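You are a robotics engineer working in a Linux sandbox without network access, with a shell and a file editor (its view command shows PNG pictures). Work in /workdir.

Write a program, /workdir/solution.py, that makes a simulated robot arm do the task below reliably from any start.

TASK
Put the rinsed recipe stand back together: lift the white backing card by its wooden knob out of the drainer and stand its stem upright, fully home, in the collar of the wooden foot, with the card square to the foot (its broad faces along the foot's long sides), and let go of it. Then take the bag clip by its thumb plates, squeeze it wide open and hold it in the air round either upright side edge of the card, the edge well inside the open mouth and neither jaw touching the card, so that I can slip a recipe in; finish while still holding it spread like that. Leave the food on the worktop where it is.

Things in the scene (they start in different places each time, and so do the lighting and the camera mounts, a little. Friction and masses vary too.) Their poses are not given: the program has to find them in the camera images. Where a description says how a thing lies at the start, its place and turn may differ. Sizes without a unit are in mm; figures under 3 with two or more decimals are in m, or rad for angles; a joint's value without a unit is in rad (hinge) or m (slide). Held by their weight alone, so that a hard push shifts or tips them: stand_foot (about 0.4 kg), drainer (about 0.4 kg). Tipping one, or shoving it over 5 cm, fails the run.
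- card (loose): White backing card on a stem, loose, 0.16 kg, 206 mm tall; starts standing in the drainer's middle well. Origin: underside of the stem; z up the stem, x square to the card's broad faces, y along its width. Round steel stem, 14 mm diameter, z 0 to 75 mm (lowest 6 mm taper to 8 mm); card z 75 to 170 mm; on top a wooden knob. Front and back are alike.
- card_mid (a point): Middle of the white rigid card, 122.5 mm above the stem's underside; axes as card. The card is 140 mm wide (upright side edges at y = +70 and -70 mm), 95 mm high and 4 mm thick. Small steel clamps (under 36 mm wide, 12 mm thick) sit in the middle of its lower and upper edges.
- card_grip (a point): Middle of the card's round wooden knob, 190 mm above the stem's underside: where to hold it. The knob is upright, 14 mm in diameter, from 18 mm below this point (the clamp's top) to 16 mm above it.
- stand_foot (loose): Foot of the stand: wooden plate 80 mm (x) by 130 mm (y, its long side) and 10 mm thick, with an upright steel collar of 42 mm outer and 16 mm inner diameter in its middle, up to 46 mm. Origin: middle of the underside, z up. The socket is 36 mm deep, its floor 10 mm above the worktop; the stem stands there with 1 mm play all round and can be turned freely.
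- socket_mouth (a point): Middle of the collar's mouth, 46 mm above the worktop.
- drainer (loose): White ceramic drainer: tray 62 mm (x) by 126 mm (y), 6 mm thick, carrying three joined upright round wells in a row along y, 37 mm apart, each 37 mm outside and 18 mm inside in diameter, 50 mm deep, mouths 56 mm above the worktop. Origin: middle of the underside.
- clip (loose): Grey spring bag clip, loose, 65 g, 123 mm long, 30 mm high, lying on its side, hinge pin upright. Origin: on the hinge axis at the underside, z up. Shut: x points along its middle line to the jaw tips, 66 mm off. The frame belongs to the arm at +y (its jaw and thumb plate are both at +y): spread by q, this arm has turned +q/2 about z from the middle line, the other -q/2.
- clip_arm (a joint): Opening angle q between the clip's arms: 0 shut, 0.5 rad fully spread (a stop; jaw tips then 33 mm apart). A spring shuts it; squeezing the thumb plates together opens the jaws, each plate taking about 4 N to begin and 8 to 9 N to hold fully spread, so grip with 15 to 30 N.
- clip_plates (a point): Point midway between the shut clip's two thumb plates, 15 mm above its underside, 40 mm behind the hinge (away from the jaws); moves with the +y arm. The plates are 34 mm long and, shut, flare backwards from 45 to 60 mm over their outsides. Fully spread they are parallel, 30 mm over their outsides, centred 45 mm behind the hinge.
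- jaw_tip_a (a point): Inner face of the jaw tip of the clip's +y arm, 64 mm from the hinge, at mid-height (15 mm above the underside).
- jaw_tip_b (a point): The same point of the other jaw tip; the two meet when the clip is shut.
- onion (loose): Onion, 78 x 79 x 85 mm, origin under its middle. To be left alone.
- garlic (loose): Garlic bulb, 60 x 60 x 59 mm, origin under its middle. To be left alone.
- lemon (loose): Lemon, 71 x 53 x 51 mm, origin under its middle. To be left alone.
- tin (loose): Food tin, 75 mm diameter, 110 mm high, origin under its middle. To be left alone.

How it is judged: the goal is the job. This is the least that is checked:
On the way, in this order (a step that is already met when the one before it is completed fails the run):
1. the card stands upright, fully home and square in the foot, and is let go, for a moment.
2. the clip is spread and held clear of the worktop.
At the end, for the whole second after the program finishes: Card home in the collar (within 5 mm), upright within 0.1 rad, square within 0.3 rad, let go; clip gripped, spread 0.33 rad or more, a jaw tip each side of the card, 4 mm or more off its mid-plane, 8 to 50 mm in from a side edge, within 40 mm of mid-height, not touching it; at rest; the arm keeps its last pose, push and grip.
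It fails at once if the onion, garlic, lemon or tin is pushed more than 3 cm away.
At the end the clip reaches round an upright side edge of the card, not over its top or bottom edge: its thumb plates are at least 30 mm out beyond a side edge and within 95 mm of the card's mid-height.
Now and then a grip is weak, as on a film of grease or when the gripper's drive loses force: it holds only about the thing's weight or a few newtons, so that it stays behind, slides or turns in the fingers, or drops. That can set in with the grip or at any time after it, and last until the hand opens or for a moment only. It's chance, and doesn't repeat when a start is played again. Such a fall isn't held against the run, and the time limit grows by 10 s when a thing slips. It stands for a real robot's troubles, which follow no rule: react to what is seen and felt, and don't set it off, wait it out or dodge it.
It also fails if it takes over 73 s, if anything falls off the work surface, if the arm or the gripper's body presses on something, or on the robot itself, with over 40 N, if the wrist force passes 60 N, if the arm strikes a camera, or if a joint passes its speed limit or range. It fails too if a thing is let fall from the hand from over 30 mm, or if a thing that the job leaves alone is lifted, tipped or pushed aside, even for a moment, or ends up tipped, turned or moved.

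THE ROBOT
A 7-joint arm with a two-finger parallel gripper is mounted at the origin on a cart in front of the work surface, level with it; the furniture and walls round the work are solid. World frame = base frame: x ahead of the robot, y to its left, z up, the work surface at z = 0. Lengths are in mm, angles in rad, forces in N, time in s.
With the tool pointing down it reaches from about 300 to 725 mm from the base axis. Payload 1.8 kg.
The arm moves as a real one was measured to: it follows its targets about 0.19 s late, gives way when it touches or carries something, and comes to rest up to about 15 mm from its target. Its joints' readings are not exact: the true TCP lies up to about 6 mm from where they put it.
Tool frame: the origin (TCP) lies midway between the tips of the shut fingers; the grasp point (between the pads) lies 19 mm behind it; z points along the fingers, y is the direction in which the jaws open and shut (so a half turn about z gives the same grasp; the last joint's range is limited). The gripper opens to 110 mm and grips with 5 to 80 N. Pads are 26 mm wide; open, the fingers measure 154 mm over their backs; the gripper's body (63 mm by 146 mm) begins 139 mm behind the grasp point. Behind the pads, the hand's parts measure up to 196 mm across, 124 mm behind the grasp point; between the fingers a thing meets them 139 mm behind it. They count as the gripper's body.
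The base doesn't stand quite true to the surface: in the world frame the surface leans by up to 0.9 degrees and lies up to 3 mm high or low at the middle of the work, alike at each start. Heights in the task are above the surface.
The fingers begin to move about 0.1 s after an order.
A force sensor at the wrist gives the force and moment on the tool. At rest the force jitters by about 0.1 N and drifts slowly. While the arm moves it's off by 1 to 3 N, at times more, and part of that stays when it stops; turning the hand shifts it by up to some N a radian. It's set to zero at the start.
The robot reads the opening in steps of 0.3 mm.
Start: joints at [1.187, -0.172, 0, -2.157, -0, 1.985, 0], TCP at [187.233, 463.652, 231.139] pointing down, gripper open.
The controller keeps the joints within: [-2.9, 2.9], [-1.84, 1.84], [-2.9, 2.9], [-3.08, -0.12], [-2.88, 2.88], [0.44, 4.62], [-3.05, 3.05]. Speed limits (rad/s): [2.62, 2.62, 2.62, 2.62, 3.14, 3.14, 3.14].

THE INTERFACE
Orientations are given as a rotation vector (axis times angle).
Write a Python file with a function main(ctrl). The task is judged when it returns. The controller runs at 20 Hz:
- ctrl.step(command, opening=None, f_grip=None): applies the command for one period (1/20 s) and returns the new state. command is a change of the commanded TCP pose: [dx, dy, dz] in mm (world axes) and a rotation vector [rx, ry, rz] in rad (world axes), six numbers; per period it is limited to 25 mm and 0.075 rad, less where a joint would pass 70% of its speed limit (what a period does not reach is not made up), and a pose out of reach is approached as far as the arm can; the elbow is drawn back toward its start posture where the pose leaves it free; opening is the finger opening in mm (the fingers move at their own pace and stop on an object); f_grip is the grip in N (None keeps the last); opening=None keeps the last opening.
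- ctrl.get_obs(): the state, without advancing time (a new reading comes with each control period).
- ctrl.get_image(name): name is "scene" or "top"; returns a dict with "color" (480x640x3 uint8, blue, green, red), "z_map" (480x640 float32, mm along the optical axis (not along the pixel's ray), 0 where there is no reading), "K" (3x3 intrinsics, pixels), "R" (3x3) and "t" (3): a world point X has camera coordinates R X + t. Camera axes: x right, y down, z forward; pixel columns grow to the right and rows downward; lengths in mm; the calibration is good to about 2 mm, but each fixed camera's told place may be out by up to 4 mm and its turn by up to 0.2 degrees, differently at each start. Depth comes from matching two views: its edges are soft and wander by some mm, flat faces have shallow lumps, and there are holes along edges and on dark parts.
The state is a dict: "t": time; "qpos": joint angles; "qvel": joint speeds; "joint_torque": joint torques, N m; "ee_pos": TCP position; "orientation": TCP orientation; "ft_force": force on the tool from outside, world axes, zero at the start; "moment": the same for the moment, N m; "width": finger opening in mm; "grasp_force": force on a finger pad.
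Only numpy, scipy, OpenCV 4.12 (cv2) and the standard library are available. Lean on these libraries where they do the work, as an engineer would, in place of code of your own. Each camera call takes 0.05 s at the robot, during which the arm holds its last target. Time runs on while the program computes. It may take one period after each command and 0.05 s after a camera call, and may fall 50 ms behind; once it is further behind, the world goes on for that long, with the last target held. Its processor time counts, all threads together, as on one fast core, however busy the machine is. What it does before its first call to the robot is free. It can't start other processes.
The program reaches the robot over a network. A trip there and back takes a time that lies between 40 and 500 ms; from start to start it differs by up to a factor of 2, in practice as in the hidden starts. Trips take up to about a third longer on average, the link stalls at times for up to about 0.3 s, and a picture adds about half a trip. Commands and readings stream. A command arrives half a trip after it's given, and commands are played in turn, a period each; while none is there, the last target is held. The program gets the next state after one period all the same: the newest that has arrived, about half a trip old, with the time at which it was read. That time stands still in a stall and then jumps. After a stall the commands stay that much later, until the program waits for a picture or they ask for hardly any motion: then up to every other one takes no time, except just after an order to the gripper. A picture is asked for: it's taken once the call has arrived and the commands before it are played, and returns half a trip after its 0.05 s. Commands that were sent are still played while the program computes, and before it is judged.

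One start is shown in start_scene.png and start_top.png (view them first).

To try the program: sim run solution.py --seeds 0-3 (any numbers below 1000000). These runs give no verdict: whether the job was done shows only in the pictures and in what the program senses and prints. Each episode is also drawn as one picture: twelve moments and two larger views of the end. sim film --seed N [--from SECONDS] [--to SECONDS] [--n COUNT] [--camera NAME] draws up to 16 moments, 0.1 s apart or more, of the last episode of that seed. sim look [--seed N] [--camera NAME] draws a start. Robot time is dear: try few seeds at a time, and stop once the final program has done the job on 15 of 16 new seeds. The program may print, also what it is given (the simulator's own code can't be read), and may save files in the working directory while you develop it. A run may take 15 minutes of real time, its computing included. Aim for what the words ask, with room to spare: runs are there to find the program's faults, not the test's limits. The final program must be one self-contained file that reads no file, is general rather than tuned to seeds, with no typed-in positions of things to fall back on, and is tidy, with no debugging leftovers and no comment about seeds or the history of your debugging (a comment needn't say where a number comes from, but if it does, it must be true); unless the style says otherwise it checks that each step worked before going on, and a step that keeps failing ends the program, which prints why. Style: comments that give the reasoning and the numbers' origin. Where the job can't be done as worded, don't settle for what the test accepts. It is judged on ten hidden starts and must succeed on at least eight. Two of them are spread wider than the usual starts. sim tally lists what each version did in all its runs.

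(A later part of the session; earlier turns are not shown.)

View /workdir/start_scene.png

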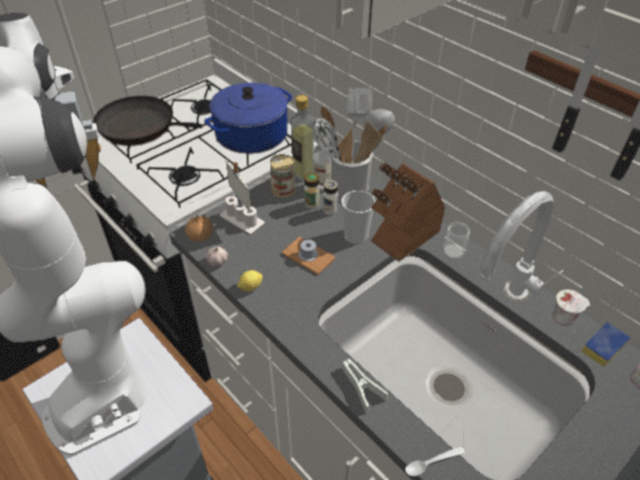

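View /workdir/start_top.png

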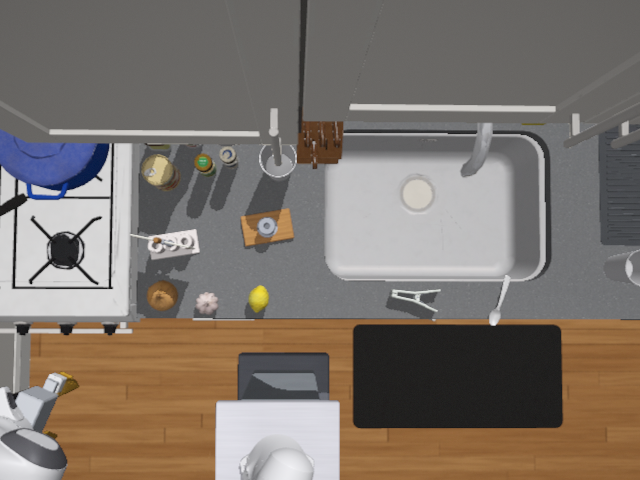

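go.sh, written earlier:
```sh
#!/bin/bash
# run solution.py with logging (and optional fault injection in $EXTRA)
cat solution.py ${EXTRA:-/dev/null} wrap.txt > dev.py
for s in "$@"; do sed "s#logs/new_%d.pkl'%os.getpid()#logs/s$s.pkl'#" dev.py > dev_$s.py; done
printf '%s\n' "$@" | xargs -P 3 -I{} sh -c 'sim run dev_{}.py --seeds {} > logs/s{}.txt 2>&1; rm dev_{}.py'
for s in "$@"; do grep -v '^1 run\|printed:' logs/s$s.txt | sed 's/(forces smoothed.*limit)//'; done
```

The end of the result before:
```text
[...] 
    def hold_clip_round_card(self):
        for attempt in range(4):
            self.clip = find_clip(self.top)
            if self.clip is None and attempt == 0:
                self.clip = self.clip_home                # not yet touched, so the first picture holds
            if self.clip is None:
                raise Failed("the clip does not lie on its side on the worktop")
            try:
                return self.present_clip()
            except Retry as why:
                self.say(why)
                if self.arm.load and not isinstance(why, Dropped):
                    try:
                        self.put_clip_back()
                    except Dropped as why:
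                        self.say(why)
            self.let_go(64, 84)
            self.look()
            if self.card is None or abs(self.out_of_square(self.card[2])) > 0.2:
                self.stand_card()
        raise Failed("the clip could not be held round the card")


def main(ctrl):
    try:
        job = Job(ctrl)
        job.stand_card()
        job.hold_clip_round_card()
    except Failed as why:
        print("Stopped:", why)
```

View /workdir/pics/film_137_3004.png

```bash
cd /workdir && cat go.sh; ls; cat dbg.txt; cat im.py; sim film --seed 3004 --from 8 --to 50 --n 16 --camera top
```

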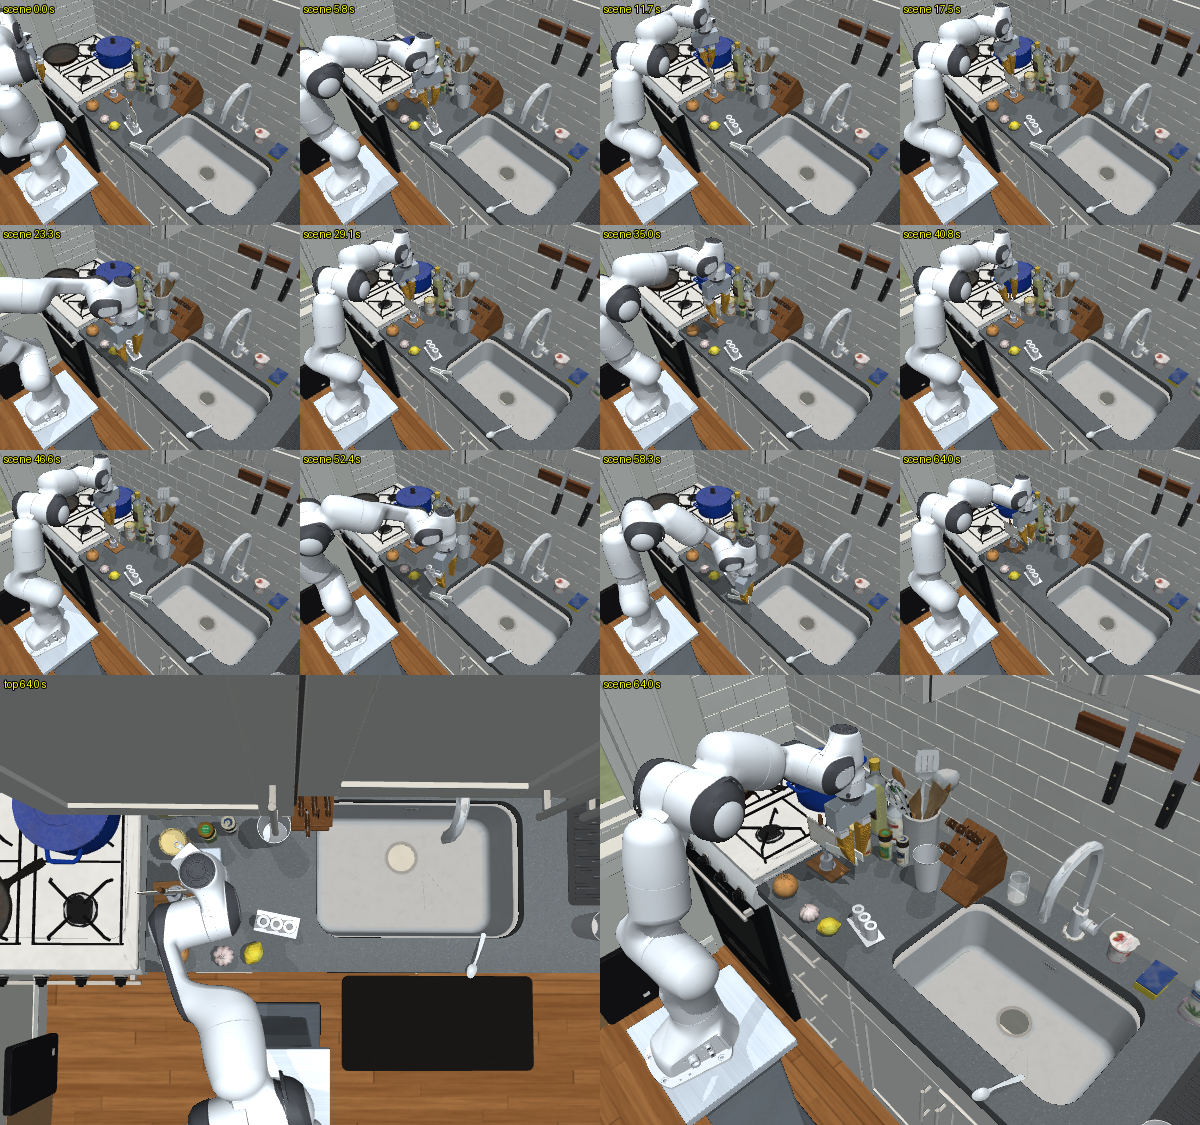

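```text
#!/bin/bash
# run solution.py with logging (and optional fault injection in $EXTRA)
cat solution.py ${EXTRA:-/dev/null} wrap.txt > dev.py
for s in "$@"; do sed "s#logs/new_%d.pkl'%os.getpid()#logs/s$s.pkl'#" dev.py > dev_$s.py; done
printf '%s\n' "$@" | xargs -P 3 -I{} sh -c 'sim run dev_{}.py --seeds {} > logs/s{}.txt 2>&1; rm dev_{}.py'
for s in "$@"; do grep -v '^1 run\|printed:' logs/s$s.txt | sed 's/(forces smoothed.*limit)//'; done
cap.py
cl.py
data
dbg.txt
dev.py
e1.pkl
e1.py
e2.py
e2_220.pkl
e2_83.pkl
f2002.png
go.sh
id.py
im.py
inj.py
inj_cardslide.txt
inj_cardturn.txt
inj_clipdrop.txt
inj_clipweak.txt
inj_clipweakend.txt
inj_droop.txt
inj_far.txt
inj_lean.txt
inj_off.txt
inj_off2.txt
inj_turn.txt
kin.py
logs
looks
m.png
m2.png
m3.png
msim.py
p_arm.py
p_job.py
p_vision.py
perc.py
pics
pl.py
probe.txt
sig.py
solution.py
start_scene.png
start_top.png
t.py
tu2.py
tune.py
v.py
v2.py
v3.py
v4.py
wrap.txt

np.set_printoptions(suppress=True,precision=2)
def _trace(cls,name,f):
    g=getattr(cls,name)
    def h(self,*a,**k):
        r=g(self,*a,**k); print('        .',name,f(self,r,*a)); return r
    setattr(cls,name,h)
_trace(Job,'learn_offset',lambda s,r,p,q:s.offset)
_trace(Job,'choose_edge',lambda s,r,*a:round(r,2))
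_trace(Arm,'lower',lambda s,r,*a:(r and round(float(r),1),round(float(s.height),1),s.place))
_sst=share_seen_through
def share_seen_through(*a):
    r=_sst(*a);print('        . gone',round(r,2));return r
_so=stem_offset
def stem_offset(*a):
    r=_so(*a);print('        . stem',r);return r
_ins=Job.insert_stem
def _i(s,k): print('        . expect',k);return _ins(s,k)
Job.insert_stem=_i
_trace(Job,'carrying_height',lambda s,r,*a:r)

_sp=Arm.stop_pressing
_tg=Job.test_grip
def _t(s,n):
    h=s.arm.height;lo=[h,0];w=s.arm.watch
    def ww():
        lo[0]=min(lo[0],s.arm.height);lo[1]=max(lo[1],s.arm.wrench()[2]);w()
    s.arm.watch=ww
    try: _tg(s,n)
    finally: s.arm.watch=w;print('        . test',n,'slid %.1f F %.1f'%(h-lo[0],lo[1]))
Job.test_grip=_t
_clr=Job.clearance
def _c3(s,*a):
    r=_clr(s,*a);print('        . room',a[0],round(r,1));return r
Job.clearance=_c3

_se=Job.seat_card
def _e(s):
    tr=[];w=s.arm.watch;t0=s.arm.state['t'];p=s.arm.place;n=turn([0,1],s.arm.yaw)
    s.arm.watch=lambda:(tr.append(((s.arm.place-p)@n,s.arm.side_force()[:2]@n)),w())
    r=_se(s);s.arm.watch=w;tr=np.array(tr);print('        . enclosed',r,'%.1fs'%(s.arm.state['t']-t0),'pos',tr[:,0].min().round(1),tr[:,0].max().round(1),'F',tr[:,1].min().round(1),tr[:,1].max().round(1));return r
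Job.seat_card=_e
import pickle,sys,cv2,numpy as np
ims=[]
for s in sys.argv[1:]:
    L,I=pickle.load(open('logs/s%s.pkl'%s,'rb'))
    for n,im,o in I[2:]:
        p=im['K']@(im['R']@np.r_[o['ee_pos'][:2],max(o['ee_pos'][2]-90,30)]+im['t']);p=p[:2]/p[2]
        c=cv2.resize(cv2.getRectSubPix(im['color'],(180,150) if n=='scene' else (240,200),tuple(p)),(480,400),interpolation=cv2.INTER_CUBIC)
        cv2.putText(c,'%s %s %.1f'%(s,n,o['t']),(5,20),0,.6,(0,255,255));ims.append(c)
while len(ims)%4: ims.append(ims[0]*0)
cv2.imwrite('m.png',np.vstack([np.hstack(ims[i:i+4]) for i in range(0,len(ims),4)]))
picture: /workdir/pics/part_2_3004.png
```

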